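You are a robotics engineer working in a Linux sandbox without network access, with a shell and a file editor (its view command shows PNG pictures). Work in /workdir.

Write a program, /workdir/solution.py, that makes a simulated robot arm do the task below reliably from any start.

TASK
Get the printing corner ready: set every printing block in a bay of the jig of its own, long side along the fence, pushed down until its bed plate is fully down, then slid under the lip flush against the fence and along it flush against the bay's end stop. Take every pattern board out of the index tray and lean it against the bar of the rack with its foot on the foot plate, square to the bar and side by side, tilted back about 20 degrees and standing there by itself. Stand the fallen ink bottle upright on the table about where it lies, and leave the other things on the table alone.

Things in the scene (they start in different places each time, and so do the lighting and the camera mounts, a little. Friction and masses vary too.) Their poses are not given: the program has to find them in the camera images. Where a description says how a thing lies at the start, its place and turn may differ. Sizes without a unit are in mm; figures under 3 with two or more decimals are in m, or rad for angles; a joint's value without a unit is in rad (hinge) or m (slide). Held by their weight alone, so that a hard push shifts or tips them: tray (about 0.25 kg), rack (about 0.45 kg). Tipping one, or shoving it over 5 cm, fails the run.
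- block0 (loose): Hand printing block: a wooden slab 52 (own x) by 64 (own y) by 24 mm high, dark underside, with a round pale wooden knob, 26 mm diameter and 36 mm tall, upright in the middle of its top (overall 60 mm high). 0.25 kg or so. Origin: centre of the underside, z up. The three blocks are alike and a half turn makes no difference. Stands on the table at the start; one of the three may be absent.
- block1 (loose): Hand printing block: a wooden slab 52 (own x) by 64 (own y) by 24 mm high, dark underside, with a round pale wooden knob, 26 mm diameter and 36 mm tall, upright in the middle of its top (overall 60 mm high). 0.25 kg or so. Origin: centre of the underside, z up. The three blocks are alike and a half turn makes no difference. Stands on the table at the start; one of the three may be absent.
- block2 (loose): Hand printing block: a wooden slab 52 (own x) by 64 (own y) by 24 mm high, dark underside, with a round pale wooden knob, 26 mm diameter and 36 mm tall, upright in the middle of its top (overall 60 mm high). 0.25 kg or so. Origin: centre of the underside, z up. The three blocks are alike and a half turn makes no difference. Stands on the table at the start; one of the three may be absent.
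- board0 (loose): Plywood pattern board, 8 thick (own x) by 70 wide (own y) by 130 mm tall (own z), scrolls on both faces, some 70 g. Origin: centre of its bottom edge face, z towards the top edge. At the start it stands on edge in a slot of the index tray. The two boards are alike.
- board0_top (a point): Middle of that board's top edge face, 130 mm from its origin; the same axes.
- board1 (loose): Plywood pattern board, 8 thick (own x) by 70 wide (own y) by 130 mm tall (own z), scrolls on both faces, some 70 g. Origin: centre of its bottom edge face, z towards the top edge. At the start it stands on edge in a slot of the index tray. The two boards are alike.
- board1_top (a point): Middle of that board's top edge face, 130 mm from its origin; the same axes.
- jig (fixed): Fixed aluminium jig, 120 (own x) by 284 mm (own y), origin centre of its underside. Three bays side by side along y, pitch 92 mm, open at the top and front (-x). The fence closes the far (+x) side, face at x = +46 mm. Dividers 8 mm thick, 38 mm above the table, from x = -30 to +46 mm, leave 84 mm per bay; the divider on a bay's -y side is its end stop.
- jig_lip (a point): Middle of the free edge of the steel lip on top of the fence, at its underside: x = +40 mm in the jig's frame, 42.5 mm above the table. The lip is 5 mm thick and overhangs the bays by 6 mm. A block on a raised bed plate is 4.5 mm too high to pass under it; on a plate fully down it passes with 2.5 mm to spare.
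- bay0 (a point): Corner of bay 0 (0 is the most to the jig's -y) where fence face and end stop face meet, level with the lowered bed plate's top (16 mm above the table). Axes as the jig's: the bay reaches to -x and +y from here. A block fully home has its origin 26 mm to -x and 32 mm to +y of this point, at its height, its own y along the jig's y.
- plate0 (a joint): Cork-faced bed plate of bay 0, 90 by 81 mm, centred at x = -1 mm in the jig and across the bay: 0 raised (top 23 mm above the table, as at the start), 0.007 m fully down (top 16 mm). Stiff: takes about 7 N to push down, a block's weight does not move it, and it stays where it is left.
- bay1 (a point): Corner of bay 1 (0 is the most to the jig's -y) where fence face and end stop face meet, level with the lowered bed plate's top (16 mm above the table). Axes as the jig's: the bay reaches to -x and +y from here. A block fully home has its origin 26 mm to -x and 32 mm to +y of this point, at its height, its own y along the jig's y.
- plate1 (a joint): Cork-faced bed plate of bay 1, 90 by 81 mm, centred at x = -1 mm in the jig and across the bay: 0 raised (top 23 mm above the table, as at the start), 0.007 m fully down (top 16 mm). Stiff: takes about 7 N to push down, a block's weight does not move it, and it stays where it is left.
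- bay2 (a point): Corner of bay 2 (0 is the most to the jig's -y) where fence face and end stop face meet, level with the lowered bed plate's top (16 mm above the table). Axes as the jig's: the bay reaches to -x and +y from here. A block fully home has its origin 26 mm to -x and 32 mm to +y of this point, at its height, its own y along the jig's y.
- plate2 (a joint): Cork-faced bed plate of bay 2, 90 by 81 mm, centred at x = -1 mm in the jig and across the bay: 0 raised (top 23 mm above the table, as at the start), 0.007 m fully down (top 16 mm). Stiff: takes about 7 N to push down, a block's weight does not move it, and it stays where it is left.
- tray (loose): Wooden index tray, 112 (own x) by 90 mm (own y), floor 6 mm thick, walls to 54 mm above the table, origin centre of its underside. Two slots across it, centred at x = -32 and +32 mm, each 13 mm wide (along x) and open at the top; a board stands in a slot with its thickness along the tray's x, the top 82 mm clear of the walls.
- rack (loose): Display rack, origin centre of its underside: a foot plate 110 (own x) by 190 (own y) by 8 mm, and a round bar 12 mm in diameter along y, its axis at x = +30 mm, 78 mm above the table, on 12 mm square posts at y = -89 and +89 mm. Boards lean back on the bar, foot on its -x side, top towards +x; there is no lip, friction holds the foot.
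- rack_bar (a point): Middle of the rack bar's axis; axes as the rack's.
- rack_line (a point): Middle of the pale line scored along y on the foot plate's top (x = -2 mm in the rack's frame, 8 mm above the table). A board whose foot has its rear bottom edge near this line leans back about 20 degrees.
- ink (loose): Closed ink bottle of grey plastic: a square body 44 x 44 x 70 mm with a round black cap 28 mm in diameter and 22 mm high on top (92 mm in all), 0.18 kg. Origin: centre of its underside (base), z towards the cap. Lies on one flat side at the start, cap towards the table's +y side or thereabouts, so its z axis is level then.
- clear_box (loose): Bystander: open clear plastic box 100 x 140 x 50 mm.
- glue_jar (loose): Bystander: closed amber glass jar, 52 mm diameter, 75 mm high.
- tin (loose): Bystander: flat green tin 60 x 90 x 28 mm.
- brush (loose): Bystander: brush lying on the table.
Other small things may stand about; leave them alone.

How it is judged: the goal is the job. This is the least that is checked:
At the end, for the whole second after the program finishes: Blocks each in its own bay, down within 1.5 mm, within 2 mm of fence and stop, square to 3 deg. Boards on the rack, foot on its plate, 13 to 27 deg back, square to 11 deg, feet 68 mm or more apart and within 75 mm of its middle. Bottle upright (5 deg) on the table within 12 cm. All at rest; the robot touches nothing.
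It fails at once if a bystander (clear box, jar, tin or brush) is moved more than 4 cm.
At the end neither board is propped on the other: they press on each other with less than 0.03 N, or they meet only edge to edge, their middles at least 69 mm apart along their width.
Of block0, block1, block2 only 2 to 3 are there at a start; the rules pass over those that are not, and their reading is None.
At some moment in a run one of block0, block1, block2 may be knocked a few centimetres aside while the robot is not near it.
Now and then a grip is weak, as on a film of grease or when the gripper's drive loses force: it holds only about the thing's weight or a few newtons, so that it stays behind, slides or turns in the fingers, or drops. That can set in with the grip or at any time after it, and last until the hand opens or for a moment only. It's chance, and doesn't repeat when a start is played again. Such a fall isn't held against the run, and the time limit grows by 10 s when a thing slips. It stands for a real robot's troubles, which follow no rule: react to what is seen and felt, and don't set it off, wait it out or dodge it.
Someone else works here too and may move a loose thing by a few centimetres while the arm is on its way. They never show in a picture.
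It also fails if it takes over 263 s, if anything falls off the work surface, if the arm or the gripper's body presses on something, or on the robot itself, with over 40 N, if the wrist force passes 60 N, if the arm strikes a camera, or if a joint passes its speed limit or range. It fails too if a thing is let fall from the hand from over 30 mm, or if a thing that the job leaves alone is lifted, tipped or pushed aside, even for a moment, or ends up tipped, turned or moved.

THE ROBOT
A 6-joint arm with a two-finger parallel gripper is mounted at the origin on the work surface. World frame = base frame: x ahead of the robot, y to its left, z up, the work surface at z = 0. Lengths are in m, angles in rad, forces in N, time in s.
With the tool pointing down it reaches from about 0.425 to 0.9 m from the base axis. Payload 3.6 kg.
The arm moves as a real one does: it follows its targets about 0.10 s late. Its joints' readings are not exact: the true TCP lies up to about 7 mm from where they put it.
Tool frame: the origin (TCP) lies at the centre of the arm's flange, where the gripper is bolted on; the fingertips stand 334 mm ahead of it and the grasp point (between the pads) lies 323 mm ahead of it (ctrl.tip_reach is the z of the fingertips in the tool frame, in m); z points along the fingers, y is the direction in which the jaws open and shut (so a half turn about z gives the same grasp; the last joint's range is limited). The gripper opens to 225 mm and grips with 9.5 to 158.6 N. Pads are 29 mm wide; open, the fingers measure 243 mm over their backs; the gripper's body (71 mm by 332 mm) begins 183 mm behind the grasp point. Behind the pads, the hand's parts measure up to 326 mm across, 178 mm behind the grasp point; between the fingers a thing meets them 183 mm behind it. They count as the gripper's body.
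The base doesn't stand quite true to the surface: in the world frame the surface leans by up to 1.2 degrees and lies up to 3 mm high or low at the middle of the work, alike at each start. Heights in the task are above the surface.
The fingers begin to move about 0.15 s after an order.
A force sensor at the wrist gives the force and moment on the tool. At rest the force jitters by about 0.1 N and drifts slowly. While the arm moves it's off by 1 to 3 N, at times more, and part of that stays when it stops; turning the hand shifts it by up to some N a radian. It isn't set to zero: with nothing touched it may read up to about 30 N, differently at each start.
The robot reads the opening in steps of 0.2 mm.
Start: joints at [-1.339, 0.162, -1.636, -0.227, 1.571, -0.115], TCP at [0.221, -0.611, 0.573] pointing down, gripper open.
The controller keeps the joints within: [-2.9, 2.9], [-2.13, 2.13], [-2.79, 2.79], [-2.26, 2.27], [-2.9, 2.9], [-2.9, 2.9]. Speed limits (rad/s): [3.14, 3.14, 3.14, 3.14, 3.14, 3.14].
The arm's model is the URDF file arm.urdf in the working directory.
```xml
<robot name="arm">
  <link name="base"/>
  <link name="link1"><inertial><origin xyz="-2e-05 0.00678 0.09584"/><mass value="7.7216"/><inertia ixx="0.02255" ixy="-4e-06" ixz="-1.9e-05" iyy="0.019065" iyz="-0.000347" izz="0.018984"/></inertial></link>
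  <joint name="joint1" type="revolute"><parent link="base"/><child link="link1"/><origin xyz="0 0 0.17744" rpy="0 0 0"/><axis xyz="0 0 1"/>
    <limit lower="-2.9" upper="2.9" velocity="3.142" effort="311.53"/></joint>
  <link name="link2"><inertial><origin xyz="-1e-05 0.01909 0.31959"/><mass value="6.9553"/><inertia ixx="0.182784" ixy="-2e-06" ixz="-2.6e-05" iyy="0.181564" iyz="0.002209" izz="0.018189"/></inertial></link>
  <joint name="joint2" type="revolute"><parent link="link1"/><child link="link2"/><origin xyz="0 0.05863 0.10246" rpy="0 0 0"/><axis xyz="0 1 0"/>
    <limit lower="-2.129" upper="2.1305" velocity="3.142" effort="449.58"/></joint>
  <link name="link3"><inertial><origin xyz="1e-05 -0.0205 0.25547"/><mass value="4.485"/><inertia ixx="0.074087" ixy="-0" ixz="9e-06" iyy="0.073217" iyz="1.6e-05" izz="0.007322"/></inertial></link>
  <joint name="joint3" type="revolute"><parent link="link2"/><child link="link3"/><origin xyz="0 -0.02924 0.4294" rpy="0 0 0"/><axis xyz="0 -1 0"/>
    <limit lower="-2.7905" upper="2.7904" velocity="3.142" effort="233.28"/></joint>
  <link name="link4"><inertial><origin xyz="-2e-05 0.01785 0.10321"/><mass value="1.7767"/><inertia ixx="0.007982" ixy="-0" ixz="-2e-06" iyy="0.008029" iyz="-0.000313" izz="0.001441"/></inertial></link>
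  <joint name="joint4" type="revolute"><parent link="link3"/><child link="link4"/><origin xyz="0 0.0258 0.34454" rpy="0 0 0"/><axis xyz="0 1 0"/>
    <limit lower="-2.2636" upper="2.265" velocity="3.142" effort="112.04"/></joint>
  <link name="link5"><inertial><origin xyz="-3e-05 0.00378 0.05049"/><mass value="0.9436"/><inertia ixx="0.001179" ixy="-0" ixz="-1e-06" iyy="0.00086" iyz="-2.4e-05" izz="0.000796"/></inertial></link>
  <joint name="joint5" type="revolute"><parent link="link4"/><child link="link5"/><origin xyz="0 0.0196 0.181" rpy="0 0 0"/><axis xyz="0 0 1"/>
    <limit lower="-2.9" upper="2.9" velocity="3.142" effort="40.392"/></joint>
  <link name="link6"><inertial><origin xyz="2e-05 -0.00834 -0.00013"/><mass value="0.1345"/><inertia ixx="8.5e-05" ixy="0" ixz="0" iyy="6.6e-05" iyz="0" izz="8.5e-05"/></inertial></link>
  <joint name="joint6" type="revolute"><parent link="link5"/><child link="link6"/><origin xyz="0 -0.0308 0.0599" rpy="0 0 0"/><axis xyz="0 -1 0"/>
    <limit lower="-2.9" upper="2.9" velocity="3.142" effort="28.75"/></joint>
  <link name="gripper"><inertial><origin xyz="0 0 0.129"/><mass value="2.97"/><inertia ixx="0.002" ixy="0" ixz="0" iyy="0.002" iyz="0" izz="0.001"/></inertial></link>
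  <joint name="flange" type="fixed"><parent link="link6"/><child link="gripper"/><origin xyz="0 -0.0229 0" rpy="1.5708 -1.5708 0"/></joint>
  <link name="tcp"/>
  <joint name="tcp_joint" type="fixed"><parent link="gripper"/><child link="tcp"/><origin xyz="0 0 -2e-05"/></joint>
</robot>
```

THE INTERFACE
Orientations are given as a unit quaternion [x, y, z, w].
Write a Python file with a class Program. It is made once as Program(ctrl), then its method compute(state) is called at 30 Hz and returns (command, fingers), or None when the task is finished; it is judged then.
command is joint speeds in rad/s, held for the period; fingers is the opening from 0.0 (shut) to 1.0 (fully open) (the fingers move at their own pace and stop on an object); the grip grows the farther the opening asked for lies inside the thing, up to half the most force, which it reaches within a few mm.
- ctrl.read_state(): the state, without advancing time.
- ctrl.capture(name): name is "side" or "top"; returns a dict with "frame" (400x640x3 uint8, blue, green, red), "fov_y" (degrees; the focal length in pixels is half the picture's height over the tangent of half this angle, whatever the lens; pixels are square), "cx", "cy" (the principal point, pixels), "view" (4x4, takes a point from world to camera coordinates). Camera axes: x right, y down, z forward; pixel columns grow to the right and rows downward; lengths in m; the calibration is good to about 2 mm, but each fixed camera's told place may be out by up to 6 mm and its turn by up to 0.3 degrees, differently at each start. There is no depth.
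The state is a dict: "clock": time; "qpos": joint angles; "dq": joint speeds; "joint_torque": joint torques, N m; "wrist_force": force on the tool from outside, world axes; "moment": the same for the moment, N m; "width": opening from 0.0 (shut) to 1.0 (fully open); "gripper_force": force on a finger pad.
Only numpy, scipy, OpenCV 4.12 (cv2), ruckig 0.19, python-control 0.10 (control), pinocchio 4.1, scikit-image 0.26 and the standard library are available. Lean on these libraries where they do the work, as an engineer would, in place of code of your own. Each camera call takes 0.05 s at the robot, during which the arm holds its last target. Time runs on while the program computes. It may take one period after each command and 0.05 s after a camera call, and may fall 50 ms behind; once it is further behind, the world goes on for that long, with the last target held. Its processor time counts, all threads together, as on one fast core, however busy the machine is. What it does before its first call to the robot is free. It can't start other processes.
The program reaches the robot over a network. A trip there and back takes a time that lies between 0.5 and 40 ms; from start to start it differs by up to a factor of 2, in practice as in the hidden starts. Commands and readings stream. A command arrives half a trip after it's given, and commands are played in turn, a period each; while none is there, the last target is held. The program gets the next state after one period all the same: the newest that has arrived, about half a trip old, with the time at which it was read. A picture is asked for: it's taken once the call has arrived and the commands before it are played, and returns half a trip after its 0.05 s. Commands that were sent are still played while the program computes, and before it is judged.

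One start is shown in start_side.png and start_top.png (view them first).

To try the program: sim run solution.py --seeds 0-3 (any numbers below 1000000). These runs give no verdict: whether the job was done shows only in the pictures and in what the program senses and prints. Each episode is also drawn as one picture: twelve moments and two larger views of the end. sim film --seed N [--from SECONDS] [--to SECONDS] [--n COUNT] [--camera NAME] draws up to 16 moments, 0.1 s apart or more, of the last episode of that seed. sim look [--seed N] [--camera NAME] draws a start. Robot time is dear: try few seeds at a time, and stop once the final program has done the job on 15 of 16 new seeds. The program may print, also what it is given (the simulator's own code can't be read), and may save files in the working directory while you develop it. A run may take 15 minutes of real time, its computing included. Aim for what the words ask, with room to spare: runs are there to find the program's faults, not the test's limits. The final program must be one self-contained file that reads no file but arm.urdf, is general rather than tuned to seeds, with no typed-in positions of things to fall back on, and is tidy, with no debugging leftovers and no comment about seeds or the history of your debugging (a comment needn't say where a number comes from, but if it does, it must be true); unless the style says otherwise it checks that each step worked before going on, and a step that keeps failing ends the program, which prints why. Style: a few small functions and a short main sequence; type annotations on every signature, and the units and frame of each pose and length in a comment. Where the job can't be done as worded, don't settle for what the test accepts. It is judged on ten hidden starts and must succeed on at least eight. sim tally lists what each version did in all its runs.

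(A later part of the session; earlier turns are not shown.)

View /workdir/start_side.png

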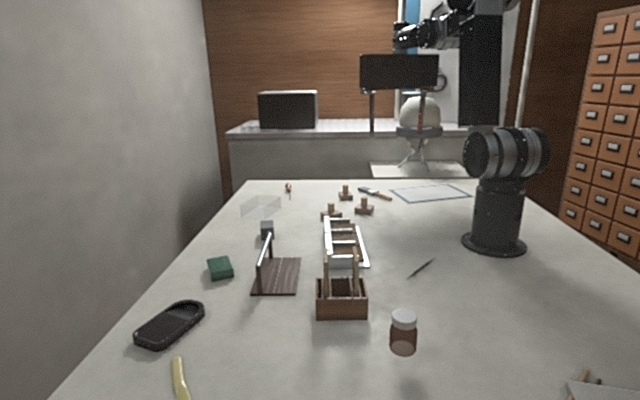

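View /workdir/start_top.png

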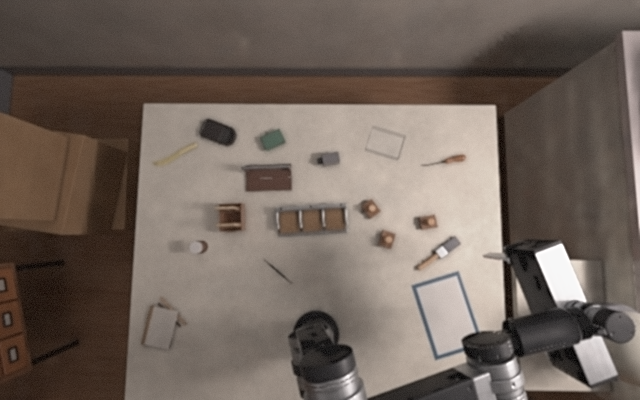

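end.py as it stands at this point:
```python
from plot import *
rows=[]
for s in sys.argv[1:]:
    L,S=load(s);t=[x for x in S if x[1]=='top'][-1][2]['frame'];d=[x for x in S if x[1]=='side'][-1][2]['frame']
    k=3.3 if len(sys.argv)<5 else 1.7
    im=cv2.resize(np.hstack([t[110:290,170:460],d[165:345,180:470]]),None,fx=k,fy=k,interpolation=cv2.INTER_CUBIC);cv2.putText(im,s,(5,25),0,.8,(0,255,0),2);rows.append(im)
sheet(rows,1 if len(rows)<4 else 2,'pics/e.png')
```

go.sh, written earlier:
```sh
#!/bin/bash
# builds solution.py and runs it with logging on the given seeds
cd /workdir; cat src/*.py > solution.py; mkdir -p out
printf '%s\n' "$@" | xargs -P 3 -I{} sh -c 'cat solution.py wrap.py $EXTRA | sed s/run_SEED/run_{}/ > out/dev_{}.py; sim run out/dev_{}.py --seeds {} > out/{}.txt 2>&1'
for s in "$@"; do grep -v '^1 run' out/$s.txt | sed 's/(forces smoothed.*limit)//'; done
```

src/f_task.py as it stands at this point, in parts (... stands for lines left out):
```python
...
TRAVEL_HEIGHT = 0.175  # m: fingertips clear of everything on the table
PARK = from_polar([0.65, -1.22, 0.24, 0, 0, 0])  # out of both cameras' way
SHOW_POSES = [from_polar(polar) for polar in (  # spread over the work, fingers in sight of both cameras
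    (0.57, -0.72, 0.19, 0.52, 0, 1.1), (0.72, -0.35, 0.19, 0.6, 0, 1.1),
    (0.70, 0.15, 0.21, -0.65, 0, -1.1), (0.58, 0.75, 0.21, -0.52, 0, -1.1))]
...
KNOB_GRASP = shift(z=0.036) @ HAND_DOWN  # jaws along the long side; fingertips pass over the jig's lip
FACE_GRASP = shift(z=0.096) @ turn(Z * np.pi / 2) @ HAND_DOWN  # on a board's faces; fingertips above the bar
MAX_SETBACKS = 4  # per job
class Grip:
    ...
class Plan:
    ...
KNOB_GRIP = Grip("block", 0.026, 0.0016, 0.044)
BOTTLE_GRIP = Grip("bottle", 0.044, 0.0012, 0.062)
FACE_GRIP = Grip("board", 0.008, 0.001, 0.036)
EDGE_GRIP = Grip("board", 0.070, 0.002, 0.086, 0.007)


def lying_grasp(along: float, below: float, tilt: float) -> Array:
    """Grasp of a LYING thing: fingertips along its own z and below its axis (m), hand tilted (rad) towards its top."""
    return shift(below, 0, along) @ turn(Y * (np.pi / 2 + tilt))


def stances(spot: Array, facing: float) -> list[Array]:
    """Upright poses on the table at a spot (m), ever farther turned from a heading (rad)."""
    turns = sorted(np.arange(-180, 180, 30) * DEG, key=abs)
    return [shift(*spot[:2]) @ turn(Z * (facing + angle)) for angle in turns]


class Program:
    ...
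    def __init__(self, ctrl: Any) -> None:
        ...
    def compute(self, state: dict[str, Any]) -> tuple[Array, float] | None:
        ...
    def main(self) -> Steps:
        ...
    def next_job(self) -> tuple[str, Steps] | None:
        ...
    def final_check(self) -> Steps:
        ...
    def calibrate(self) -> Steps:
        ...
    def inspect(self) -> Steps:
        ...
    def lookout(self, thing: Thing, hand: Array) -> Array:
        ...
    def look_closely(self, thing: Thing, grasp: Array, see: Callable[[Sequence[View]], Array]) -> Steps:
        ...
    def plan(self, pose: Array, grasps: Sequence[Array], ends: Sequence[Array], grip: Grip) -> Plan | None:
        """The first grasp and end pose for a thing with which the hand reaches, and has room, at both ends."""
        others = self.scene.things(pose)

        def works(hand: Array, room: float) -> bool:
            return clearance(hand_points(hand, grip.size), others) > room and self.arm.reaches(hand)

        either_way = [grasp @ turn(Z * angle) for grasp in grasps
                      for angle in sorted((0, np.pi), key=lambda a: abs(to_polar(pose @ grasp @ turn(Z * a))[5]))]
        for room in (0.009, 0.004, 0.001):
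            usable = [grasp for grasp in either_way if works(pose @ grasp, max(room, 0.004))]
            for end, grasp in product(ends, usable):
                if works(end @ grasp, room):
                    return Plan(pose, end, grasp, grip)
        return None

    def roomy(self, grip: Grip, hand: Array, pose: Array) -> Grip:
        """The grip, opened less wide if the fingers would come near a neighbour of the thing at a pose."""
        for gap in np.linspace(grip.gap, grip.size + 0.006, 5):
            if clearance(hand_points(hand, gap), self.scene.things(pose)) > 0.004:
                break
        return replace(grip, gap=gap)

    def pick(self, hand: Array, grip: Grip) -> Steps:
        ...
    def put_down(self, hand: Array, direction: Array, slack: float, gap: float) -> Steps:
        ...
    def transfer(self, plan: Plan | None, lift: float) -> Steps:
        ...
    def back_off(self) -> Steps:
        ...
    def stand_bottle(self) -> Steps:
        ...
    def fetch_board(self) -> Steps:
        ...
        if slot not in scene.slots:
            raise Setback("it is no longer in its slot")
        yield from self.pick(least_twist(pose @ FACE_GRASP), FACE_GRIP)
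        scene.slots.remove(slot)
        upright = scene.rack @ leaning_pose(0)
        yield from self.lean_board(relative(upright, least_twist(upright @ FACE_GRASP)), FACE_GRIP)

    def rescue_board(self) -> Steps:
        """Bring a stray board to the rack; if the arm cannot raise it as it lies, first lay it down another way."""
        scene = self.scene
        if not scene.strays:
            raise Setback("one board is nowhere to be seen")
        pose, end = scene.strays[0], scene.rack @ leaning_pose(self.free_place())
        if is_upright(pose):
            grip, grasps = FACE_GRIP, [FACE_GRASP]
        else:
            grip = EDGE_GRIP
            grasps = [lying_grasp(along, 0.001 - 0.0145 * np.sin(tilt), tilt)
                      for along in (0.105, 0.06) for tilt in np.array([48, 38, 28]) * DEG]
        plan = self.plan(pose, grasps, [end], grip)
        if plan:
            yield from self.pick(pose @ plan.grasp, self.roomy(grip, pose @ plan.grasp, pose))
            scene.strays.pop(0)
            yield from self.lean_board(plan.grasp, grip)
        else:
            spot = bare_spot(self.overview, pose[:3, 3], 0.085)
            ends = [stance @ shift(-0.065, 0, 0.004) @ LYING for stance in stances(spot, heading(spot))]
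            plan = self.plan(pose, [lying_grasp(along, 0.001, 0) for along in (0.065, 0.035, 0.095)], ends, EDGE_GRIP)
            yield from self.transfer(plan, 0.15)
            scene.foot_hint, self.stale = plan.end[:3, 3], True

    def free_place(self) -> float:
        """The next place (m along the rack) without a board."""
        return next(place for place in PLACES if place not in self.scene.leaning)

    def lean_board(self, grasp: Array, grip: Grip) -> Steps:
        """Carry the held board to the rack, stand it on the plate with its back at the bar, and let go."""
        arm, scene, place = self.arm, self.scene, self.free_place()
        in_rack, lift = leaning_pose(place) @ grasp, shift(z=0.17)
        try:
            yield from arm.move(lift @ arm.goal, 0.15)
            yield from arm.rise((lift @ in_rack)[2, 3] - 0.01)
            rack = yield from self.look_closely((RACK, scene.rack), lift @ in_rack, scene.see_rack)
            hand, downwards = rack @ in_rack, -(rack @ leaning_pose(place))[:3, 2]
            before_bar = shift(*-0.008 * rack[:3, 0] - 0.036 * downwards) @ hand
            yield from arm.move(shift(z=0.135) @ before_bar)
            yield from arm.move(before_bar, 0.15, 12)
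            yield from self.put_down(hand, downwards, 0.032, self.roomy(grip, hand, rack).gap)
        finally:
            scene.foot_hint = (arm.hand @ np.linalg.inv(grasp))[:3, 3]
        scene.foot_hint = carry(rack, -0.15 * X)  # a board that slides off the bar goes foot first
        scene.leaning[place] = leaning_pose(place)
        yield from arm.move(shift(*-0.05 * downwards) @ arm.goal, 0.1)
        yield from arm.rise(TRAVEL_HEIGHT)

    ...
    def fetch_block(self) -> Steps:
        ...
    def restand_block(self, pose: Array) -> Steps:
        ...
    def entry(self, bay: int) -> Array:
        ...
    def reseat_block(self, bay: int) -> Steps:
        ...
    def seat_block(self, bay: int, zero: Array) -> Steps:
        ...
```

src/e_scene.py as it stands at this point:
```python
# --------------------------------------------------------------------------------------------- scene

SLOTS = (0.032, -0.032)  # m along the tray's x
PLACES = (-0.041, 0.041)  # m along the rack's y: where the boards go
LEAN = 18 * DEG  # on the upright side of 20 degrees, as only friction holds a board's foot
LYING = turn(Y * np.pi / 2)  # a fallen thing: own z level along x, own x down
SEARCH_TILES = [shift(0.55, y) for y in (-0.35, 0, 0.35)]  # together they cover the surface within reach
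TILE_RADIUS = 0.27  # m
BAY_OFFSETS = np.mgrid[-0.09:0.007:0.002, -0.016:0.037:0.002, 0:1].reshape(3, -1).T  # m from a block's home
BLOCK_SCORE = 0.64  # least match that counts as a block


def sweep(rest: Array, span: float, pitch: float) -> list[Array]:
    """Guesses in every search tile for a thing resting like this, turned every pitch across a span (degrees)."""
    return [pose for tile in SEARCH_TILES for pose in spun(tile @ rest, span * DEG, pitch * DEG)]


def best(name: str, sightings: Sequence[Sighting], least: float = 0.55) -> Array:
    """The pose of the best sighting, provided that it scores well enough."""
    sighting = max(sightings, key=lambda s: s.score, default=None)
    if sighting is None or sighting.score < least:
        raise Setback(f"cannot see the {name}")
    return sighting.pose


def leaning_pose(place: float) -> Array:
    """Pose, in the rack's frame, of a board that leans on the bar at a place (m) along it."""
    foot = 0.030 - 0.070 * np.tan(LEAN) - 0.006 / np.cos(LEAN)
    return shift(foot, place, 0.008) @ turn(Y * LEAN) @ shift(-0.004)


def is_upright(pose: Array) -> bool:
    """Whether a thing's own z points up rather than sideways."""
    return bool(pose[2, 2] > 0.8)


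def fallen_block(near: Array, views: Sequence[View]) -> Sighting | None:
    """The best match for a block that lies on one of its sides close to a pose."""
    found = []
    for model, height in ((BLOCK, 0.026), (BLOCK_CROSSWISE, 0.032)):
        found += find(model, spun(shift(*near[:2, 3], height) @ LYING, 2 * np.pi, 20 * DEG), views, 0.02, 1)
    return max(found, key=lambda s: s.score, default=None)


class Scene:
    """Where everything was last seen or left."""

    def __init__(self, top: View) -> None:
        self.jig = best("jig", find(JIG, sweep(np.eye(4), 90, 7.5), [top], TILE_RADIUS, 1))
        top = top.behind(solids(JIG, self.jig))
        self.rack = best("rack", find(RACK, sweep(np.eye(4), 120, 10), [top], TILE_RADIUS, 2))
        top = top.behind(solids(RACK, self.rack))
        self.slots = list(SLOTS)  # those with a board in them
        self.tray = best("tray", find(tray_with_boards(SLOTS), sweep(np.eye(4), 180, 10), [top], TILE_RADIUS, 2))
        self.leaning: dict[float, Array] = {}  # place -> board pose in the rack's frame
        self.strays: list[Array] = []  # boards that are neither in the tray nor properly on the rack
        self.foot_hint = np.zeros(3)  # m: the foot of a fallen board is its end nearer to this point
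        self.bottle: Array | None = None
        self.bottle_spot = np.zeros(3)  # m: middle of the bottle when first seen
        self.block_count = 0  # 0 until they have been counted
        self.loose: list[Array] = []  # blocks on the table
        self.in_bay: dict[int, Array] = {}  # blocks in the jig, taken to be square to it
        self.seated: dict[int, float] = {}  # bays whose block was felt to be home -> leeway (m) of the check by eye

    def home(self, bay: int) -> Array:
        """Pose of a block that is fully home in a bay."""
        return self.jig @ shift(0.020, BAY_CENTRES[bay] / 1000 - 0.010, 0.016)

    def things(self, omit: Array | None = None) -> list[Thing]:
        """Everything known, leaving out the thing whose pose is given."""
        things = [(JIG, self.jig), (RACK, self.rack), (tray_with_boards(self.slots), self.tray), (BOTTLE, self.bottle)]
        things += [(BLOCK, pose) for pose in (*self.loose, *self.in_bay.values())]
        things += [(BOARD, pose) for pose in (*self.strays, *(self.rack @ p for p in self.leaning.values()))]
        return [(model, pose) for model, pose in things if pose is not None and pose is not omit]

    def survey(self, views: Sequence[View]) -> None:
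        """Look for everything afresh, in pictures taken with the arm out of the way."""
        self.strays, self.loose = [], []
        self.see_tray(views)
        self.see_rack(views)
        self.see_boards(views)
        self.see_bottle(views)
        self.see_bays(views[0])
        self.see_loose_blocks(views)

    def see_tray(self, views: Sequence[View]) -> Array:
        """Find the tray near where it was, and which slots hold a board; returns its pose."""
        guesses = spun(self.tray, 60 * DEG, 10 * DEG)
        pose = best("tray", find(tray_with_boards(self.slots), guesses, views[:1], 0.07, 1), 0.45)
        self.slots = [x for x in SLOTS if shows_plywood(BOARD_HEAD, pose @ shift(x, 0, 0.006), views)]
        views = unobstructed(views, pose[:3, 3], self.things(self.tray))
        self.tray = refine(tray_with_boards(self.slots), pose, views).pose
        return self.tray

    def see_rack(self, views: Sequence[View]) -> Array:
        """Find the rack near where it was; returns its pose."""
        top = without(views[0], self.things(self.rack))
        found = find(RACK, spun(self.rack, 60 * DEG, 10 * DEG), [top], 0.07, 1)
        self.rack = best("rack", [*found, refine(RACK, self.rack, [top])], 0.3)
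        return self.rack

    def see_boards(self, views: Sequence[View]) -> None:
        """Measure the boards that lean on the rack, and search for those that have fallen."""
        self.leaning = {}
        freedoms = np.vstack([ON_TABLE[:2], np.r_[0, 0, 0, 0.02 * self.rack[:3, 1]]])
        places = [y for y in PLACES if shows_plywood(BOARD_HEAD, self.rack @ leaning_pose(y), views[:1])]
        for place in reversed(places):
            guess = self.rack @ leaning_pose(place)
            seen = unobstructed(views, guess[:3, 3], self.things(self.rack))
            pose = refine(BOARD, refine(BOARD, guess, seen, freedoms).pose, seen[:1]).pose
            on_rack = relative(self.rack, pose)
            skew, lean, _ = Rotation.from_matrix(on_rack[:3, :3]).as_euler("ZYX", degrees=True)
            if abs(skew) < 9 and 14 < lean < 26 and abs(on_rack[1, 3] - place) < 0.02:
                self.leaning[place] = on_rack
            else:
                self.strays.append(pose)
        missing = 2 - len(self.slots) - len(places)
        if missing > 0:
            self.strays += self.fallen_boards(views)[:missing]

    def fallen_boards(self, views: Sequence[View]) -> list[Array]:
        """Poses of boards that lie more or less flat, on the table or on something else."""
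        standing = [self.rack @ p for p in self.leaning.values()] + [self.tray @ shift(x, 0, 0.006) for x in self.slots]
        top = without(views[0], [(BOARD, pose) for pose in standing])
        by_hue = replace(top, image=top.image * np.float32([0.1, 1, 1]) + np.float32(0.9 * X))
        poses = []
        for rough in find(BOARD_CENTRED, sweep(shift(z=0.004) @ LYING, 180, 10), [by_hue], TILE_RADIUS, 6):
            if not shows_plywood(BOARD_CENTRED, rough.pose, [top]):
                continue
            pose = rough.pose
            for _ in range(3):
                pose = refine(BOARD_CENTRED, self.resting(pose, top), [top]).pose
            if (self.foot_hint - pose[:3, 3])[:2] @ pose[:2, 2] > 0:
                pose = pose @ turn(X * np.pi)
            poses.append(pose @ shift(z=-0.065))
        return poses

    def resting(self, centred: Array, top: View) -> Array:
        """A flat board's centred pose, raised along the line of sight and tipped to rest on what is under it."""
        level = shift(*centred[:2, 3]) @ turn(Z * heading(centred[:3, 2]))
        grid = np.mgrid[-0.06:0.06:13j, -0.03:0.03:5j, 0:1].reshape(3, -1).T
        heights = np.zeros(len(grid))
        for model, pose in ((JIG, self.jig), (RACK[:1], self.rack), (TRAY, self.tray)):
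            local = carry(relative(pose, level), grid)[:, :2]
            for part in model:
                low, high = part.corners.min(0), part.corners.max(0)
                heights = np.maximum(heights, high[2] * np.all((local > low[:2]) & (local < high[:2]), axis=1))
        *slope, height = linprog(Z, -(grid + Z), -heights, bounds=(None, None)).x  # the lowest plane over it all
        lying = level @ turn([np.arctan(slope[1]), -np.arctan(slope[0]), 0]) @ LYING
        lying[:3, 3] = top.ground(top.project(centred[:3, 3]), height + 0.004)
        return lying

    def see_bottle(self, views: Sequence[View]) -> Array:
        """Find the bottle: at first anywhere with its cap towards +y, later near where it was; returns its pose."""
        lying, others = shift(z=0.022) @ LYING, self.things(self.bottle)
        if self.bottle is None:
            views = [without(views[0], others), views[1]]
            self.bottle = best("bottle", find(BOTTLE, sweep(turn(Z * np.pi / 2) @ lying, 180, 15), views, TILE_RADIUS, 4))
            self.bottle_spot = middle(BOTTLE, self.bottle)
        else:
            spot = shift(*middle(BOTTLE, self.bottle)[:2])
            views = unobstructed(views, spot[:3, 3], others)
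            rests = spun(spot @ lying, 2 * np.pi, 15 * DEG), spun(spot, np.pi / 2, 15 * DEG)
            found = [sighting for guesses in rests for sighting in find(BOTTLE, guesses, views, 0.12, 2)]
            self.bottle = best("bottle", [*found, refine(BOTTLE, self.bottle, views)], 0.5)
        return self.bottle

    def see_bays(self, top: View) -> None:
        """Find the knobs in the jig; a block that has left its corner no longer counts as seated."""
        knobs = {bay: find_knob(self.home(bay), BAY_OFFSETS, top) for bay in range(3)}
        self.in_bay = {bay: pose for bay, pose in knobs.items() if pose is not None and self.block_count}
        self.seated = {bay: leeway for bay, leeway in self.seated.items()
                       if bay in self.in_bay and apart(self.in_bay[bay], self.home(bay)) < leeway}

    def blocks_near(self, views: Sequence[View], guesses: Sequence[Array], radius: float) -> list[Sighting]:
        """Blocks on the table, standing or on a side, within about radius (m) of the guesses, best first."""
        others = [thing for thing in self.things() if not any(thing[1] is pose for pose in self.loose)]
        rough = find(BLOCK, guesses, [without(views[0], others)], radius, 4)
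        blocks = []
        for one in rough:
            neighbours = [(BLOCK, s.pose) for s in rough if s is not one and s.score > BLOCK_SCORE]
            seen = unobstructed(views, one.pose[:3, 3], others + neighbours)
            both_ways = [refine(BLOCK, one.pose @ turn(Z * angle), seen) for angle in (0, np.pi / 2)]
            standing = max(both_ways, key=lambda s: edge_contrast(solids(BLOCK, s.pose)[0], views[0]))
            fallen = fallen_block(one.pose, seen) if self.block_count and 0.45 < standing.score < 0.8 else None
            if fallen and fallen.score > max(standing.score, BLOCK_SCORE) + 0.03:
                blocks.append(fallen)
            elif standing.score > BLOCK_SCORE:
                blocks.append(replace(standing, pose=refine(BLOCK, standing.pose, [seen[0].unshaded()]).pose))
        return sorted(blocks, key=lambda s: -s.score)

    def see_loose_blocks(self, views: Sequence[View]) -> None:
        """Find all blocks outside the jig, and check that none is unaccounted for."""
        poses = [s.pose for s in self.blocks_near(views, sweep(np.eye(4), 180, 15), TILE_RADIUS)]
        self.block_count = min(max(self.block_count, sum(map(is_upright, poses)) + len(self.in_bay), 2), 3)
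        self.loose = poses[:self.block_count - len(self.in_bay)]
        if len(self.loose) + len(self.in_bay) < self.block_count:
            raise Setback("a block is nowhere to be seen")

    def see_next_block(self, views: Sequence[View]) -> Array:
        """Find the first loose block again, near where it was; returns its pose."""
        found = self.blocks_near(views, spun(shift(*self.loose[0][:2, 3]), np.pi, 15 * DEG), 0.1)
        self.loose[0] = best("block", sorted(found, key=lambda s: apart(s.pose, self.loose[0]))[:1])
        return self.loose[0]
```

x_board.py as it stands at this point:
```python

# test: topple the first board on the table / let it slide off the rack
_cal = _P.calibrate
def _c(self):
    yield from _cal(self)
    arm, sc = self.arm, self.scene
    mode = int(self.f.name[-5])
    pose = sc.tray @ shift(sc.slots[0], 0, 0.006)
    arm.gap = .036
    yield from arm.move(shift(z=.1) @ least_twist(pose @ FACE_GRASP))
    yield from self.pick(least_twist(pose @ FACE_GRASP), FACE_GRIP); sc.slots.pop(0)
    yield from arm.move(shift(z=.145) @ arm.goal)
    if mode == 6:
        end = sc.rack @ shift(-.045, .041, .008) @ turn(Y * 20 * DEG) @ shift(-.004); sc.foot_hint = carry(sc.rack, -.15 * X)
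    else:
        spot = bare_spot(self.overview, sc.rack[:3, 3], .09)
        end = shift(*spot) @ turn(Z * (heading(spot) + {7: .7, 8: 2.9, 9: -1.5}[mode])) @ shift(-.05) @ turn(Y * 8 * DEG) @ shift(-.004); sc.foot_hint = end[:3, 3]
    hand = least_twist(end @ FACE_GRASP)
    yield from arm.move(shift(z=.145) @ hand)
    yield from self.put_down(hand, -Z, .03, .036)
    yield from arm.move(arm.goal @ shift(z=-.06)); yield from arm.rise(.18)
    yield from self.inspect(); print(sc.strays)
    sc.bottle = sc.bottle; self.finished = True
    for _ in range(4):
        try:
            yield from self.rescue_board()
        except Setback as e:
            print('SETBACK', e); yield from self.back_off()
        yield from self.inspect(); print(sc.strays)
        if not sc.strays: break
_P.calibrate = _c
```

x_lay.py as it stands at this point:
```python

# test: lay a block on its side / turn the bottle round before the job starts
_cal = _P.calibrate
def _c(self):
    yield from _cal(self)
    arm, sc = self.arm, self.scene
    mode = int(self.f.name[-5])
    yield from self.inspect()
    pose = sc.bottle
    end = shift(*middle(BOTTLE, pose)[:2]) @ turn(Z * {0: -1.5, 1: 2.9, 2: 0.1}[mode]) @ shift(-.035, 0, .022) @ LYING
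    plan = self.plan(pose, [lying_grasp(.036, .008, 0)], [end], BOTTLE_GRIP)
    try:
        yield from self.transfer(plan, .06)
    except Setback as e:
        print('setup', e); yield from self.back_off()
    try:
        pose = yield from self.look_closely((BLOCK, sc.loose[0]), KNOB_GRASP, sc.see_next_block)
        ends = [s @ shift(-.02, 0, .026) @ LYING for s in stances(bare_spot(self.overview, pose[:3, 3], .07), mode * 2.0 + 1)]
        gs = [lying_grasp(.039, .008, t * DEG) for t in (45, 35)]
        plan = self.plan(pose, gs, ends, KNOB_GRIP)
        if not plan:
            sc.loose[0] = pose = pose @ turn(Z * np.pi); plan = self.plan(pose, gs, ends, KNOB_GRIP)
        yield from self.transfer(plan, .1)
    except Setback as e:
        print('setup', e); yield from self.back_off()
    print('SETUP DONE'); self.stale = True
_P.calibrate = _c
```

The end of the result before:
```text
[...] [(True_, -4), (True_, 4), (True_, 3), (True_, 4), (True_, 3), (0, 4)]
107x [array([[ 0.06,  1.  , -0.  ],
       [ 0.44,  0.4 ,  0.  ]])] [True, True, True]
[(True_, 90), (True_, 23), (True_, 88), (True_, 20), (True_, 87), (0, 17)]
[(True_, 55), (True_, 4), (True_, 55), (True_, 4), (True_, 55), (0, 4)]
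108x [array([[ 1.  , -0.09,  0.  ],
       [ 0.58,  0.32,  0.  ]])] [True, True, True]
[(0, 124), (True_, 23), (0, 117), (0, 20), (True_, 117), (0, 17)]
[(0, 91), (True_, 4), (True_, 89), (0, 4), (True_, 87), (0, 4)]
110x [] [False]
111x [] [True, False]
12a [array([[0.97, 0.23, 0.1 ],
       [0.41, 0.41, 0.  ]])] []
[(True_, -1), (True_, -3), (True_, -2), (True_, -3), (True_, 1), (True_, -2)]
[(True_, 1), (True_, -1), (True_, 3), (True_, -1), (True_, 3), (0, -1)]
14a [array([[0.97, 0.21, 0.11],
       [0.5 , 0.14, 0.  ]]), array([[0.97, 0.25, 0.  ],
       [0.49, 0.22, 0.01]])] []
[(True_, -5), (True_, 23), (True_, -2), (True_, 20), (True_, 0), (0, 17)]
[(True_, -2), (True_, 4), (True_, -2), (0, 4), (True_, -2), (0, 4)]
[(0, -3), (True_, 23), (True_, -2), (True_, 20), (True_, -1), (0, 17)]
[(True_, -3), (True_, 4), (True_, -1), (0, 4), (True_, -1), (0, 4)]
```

```bash
cd /workdir; python - <<'E'
p='src/f_task.py';s=open(p).read()
s=s.replace("if works(pose @ grasp, max(room, 0.004))]","if works(shift(z=grip.creep) @ pose @ grasp, max(room, 0.004))]")
s=s.replace("clearance(hand_points(hand, gap), self.scene","clearance(hand_points(shift(z=grip.creep) @ hand, gap), self.scene")
a=s.index("    def rescue_board(");b=s.index("        try:\n            yield from arm.move(lift @ arm.goal")
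s=s[:a]+'''    def rescue_board(self) -> Steps:
        """Bring a stray board to the rack; if the arm cannot raise it as it lies, first lay it down another way."""
        scene = self.scene
        if not scene.strays:
            raise Setback("one board is nowhere to be seen")
        pose = scene.strays[0]
        grip, grasps = (FACE_GRIP, [FACE_GRASP]) if is_upright(pose) else (EDGE_GRIP, EDGE_GRASPS)
        leaning = [scene.rack @ scene.free_place(grip is EDGE_GRIP)[1]]
        if plan := self.plan(pose, grasps, leaning, grip):
            yield from self.pick(pose @ plan.grasp, self.roomy(grip, pose @ plan.grasp, pose))
            scene.strays.pop(0)
            yield from self.lean_board(plan.grasp, grip)
            return
        spot = bare_spot(self.overview, pose[:3, 3], 0.085)
        flat = [stance @ shift(-0.065, 0, 0.004) @ LYING for stance in stances(spot, heading(spot))]
        handy = [end for end in flat if self.plan(end, EDGE_GRASPS[:1], leaning, EDGE_GRIP)]
        plan = self.plan(pose, [lying_grasp(along, 0.001, 0) for along in (0.065, 0.035, 0.095)], handy, EDGE_GRIP)
        yield from self.transfer(plan, 0.15)
        scene.strays[0], scene.foot_hint, self.stale = plan.end, plan.end[:3, 3], True

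    def lean_board(self, grasp: Array, grip: Grip) -> Steps:
        """Carry the held board to the rack, stand it on the plate with its back at the bar, and let go."""
        arm, scene = self.arm, self.scene
        place, leaning = scene.free_place(grip is EDGE_GRIP)
        in_rack, lift = leaning @ grasp, shift(z=0.17)
'''+s[b:]
s=s.replace("(rack @ leaning_pose(place))","(rack @ leaning)").replace("scene.leaning[place] = leaning_pose(place)","scene.leaning[place] = leaning")
s=s.replace('''def stances(''','''# Across a flat board's width, with the pads' lowest corners just below its middle plane.
EDGE_GRASPS = [lying_grasp(along, 0.001 - 0.0145 * np.sin(tilt * DEG), tilt * DEG)
               for along in (0.105, 0.085, 0.06) for tilt in (48, 38, 28)]


def stances(''')
open(p,'w').write(s)
p='src/e_scene.py';s=open(p).read()
s=s.replace('''    def things(''','''    def free_place(self, finger_room: bool) -> tuple[float, Array]:
        """The next place on the rack, and a board's pose there in the rack's frame; if asked, shifted
        to leave room for a finger beside the other board."""
        place = along = next(place for place in PLACES if place not in self.leaning)
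        if finger_room and -place in self.leaning:
            along = self.leaning[-place][1, 3] + np.copysign(0.088, place)
        return place, leaning_pose(along)

    def things(''')
open(p,'w').write(s)
E
sed -i 's/^    pose = sc.tray @ shift(sc.slots/    if mode == 7: yield from self.fetch_board(); yield from self.inspect()\n&/' x_board.py
sed -i "s/    print('SETUP DONE'); self.stale = True/    print('SETUP DONE'); yield from self.inspect(); sc.loose.sort(key=is_upright)\n    for f in (self.fetch_block, self.stand_bottle, self.stand_bottle):\n        try: yield from f()\n        except Setback as e: print('SETBACK', e); yield from self.back_off()\n    yield from self.inspect(); print([is_upright(p) for p in sc.loose]); raise Setback('end of test')/" x_lay.py
sed -i "s/^_P.calibrate = _c/    raise Setback('end of test')\n&/" x_board.py
EXTRA=x_board.py ./go.sh 106 107 108 | grep -v '^        ';  EXTRA=x_lay.py ./go.sh 110 111; python end.py 106 107 108 110 111
```

View /workdir/pics/e.png

```text
seed 106: ran (134.05 s, 9.05 s of it while the program computed)
  peaks : {'wrist_N': 9.75, 'joint_speed': 0.69}; upsets: ['block0 knocked at 42.2 s']
  printed:
    [24.7] landed [ 0.3 -0.  -1.9]
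    [28.8] survey: bottle up False | slots [-0.032] strays 1 lean [] | loose 2 bays {}
    [28.8] [array([[ 0.    , -0.1139,  0.9935,  0.4862],
    [42.8] SETBACK the hand cannot reach [0.546 0.35  0.222]
    [52.9] landed [ 0.2 -0.1 -0.9]
    [57.7] survey: bottle up False | slots [-0.032] strays 1 lean [] | loose 2 bays {}
    [57.7] [array([[ 0.    , -0.1116,  0.9938,  0.4868],
    [70.2] SETBACK the board slipped out of the hand
    [74.7] survey: bottle up False | slots [-0.032] strays 1 lean [] | loose 2 bays {}
    [74.7] [array([[ 0.    , -0.1261,  0.992 ,  0.4876],
    [88.2] SETBACK the hand cannot reach [0.547 0.347 0.222]
    [98.2] landed [ 0.1  0.  -0.9]
    [103.0] survey: bottle up False | slots [-0.032] strays 1 lean [] | loose 2 bays {}
    [103.0] [array([[ 0.    , -0.1274,  0.9919,  0.4882],
    [116.5] SETBACK the hand cannot reach [0.548 0.346 0.222]
    [126.6] landed [ 0.2 -0.1 -1. ]
    [131.4] survey: bottle up False | slots [-0.032] strays 1 lean [] | loose 2 bays {}
    [131.4] [array([[ 0.    , -0.1243,  0.9922,  0.4887],
    [131.4] Giving up: end of test.
seed 106 drawn, picture: /workdir/pics/film_62_106.png
seed 107: ran (93.23 s, 9.13 s of it while the program computed)
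  peaks : {'wrist_N': 6.31, 'joint_speed': 0.69}; upsets: ['block1 knocked at 48.0 s']
  printed:
    [28.1] landed [-0.3  0.5 -1.3]
    [32.1] survey: bottle up False | slots [-0.032] strays 0 lean [([-3.0, -40.0], [-1.5, 18.2])] | loose 3 bays {}
    [48.6] landed [ 0.   0.  -1.1]
    [52.9] survey: bottle up False | slots [] strays 1 lean [([-3.0, -40.0], [-2.5, 18.2])] | loose 3 bays {}
    [52.9] [array([[-0.    , -0.998 ,  0.0625,  0.4341],
    [66.5] SETBACK the hand cannot reach [0.441 0.509 0.24 ]
    [77.8] landed [0.6 0.2 3.7]
    [82.9] survey: bottle up False | slots [] strays 1 lean [([-3.0, -40.0], [-2.2, 18.1])] | loose 3 bays {}
    [82.9] [array([[-0.    , -0.9982,  0.0603,  0.4358],
    [82.9] SETBACK the hand cannot reach [0.442 0.51  0.15 ]
    [85.5] survey: bottle up False | slots [] strays 1 lean [([-3.0, -40.0], [-1.9, 18.1])] | loose 3 bays {}
    [85.5] [array([[-0.    , -0.9982,  0.06  ,  0.4359],
    [85.5] SETBACK the hand cannot reach [0.442 0.51  0.15 ]
    [88.1] survey: bottle up False | slots [] strays 1 lean [([-3.0, -40.0], [-2.1, 18.2])] | loose 3 bays {}
    [88.1] [array([[-0.    , -0.9982,  0.0601,  0.4359],
    [88.1] SETBACK the hand cannot reach [0.442 0.51  0.15 ]
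    [90.6] survey: bottle up False | slots [] strays 1 lean [([-4.0, -40.0], [-2.0, 18.2])] | loose 3 bays {}
    [90.6] [array([[-0.    , -0.9982,  0.0599,  0.4359],
    [90.6] Giving up: end of test.
seed 107 drawn, picture: /workdir/pics/film_61_107.png
seed 108: ran (87.59 s, 9.2 s of it while the program computed)
  peaks : {'wrist_N': 8.88, 'joint_speed': 0.69}; upsets: ['block0 was moved 27 mm at 1.3 s', 'block1 knocked at 50.5 s']
  printed:
    [24.2] landed [ 0.3  0.1 -0.4]
    [28.6] survey: bottle up False | slots [-0.032] strays 1 lean [] | loose 3 bays {}
    [28.6] [array([[ 0.    ,  0.6171, -0.7869,  0.4662],
    [43.6] SETBACK the board slipped out of the hand
    [48.5] survey: bottle up False | slots [-0.032] strays 1 lean [] | loose 3 bays {}
    [48.5] [array([[ 0.    ,  0.6143, -0.7891,  0.4652],
    [75.2] landed [0.4 0.3 0.5]
    [79.5] survey: bottle up False | slots [-0.032] strays 1 lean [] | loose 3 bays {}
    [79.5] [array([[ 0.    ,  0.5638,  0.8259,  0.5934],
    [79.5] SETBACK the hand cannot reach [0.68  0.288 0.15 ]
    [82.1] survey: bottle up False | slots [-0.032] strays 1 lean [] | loose 3 bays {}
    [82.1] [array([[ 0.    ,  0.562 ,  0.8272,  0.5932],
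    [82.1] SETBACK the hand cannot reach [0.68  0.288 0.15 ]
    [84.8] survey: bottle up False | slots [-0.032] strays 1 lean [] | loose 3 bays {}
    [84.8] [array([[ 0.    ,  0.5597,  0.8287,  0.5934],
    [84.8] Giving up: end of test.
seed 108 drawn, picture: /workdir/pics/film_63_108.png
seed 110: ran (78.9 s, 5.24 s of it while the program computed)
  peaks : {'wrist_N': 7.65, 'joint_speed': 0.67}; upsets: ['block1 knocked at 45.7 s']
  printed:
    [13.3] survey: bottle up False | slots [0.032, -0.032] strays 0 lean [] | loose 3 bays {}
    [28.1] landed [ 0.1 -0.1 -0.4]
    [45.5] landed [ 0.6 -0.3 -4.2]
    [46.9] SETUP DONE
    [48.7] survey: bottle up False | slots [0.032, -0.032] strays 0 lean [] | loose 3 bays {}
    [53.7] SETBACK no firm grip on the block, with the pads 30.4 mm apart
    [71.1] landed [-0.1  0.  -3. ]
    [76.5] survey: bottle up True | slots [0.032, -0.032] strays 0 lean [] | loose 3 bays {}
    [76.5] [True, True, False]
    [76.5] Giving up: end of test.
seed 110 drawn, picture: /workdir/pics/film_65_110.png
seed 111: ran (64.75 s, 4.38 s of it while the program computed)
  peaks : {'wrist_N': 9.2, 'joint_speed': 0.67}; upsets: ['block0 knocked at 12.0 s']
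  printed:
    [13.2] survey: bottle up False | slots [0.032, -0.032] strays 0 lean [] | loose 2 bays {}
    [27.3] landed [ 0.1 -0.  -0.4]
    [42.3] landed [ 0.3 -0.4  9.4]
    [43.6] SETUP DONE
    [45.2] survey: bottle up False | slots [0.032, -0.032] strays 0 lean [] | loose 2 bays {}
    [45.2] SETBACK the hand cannot reach [ 0.538 -0.35   0.15 ]
    [62.9] landed [-0.   0.2 -0.9]
    [62.9] SETBACK the hand cannot reach [0.642 0.034 0.102]
    [63.4] Giving up: the hand cannot reach [0.642 0.034 0.102].
seed 111 drawn, picture: /workdir/pics/film_64_111.png
```

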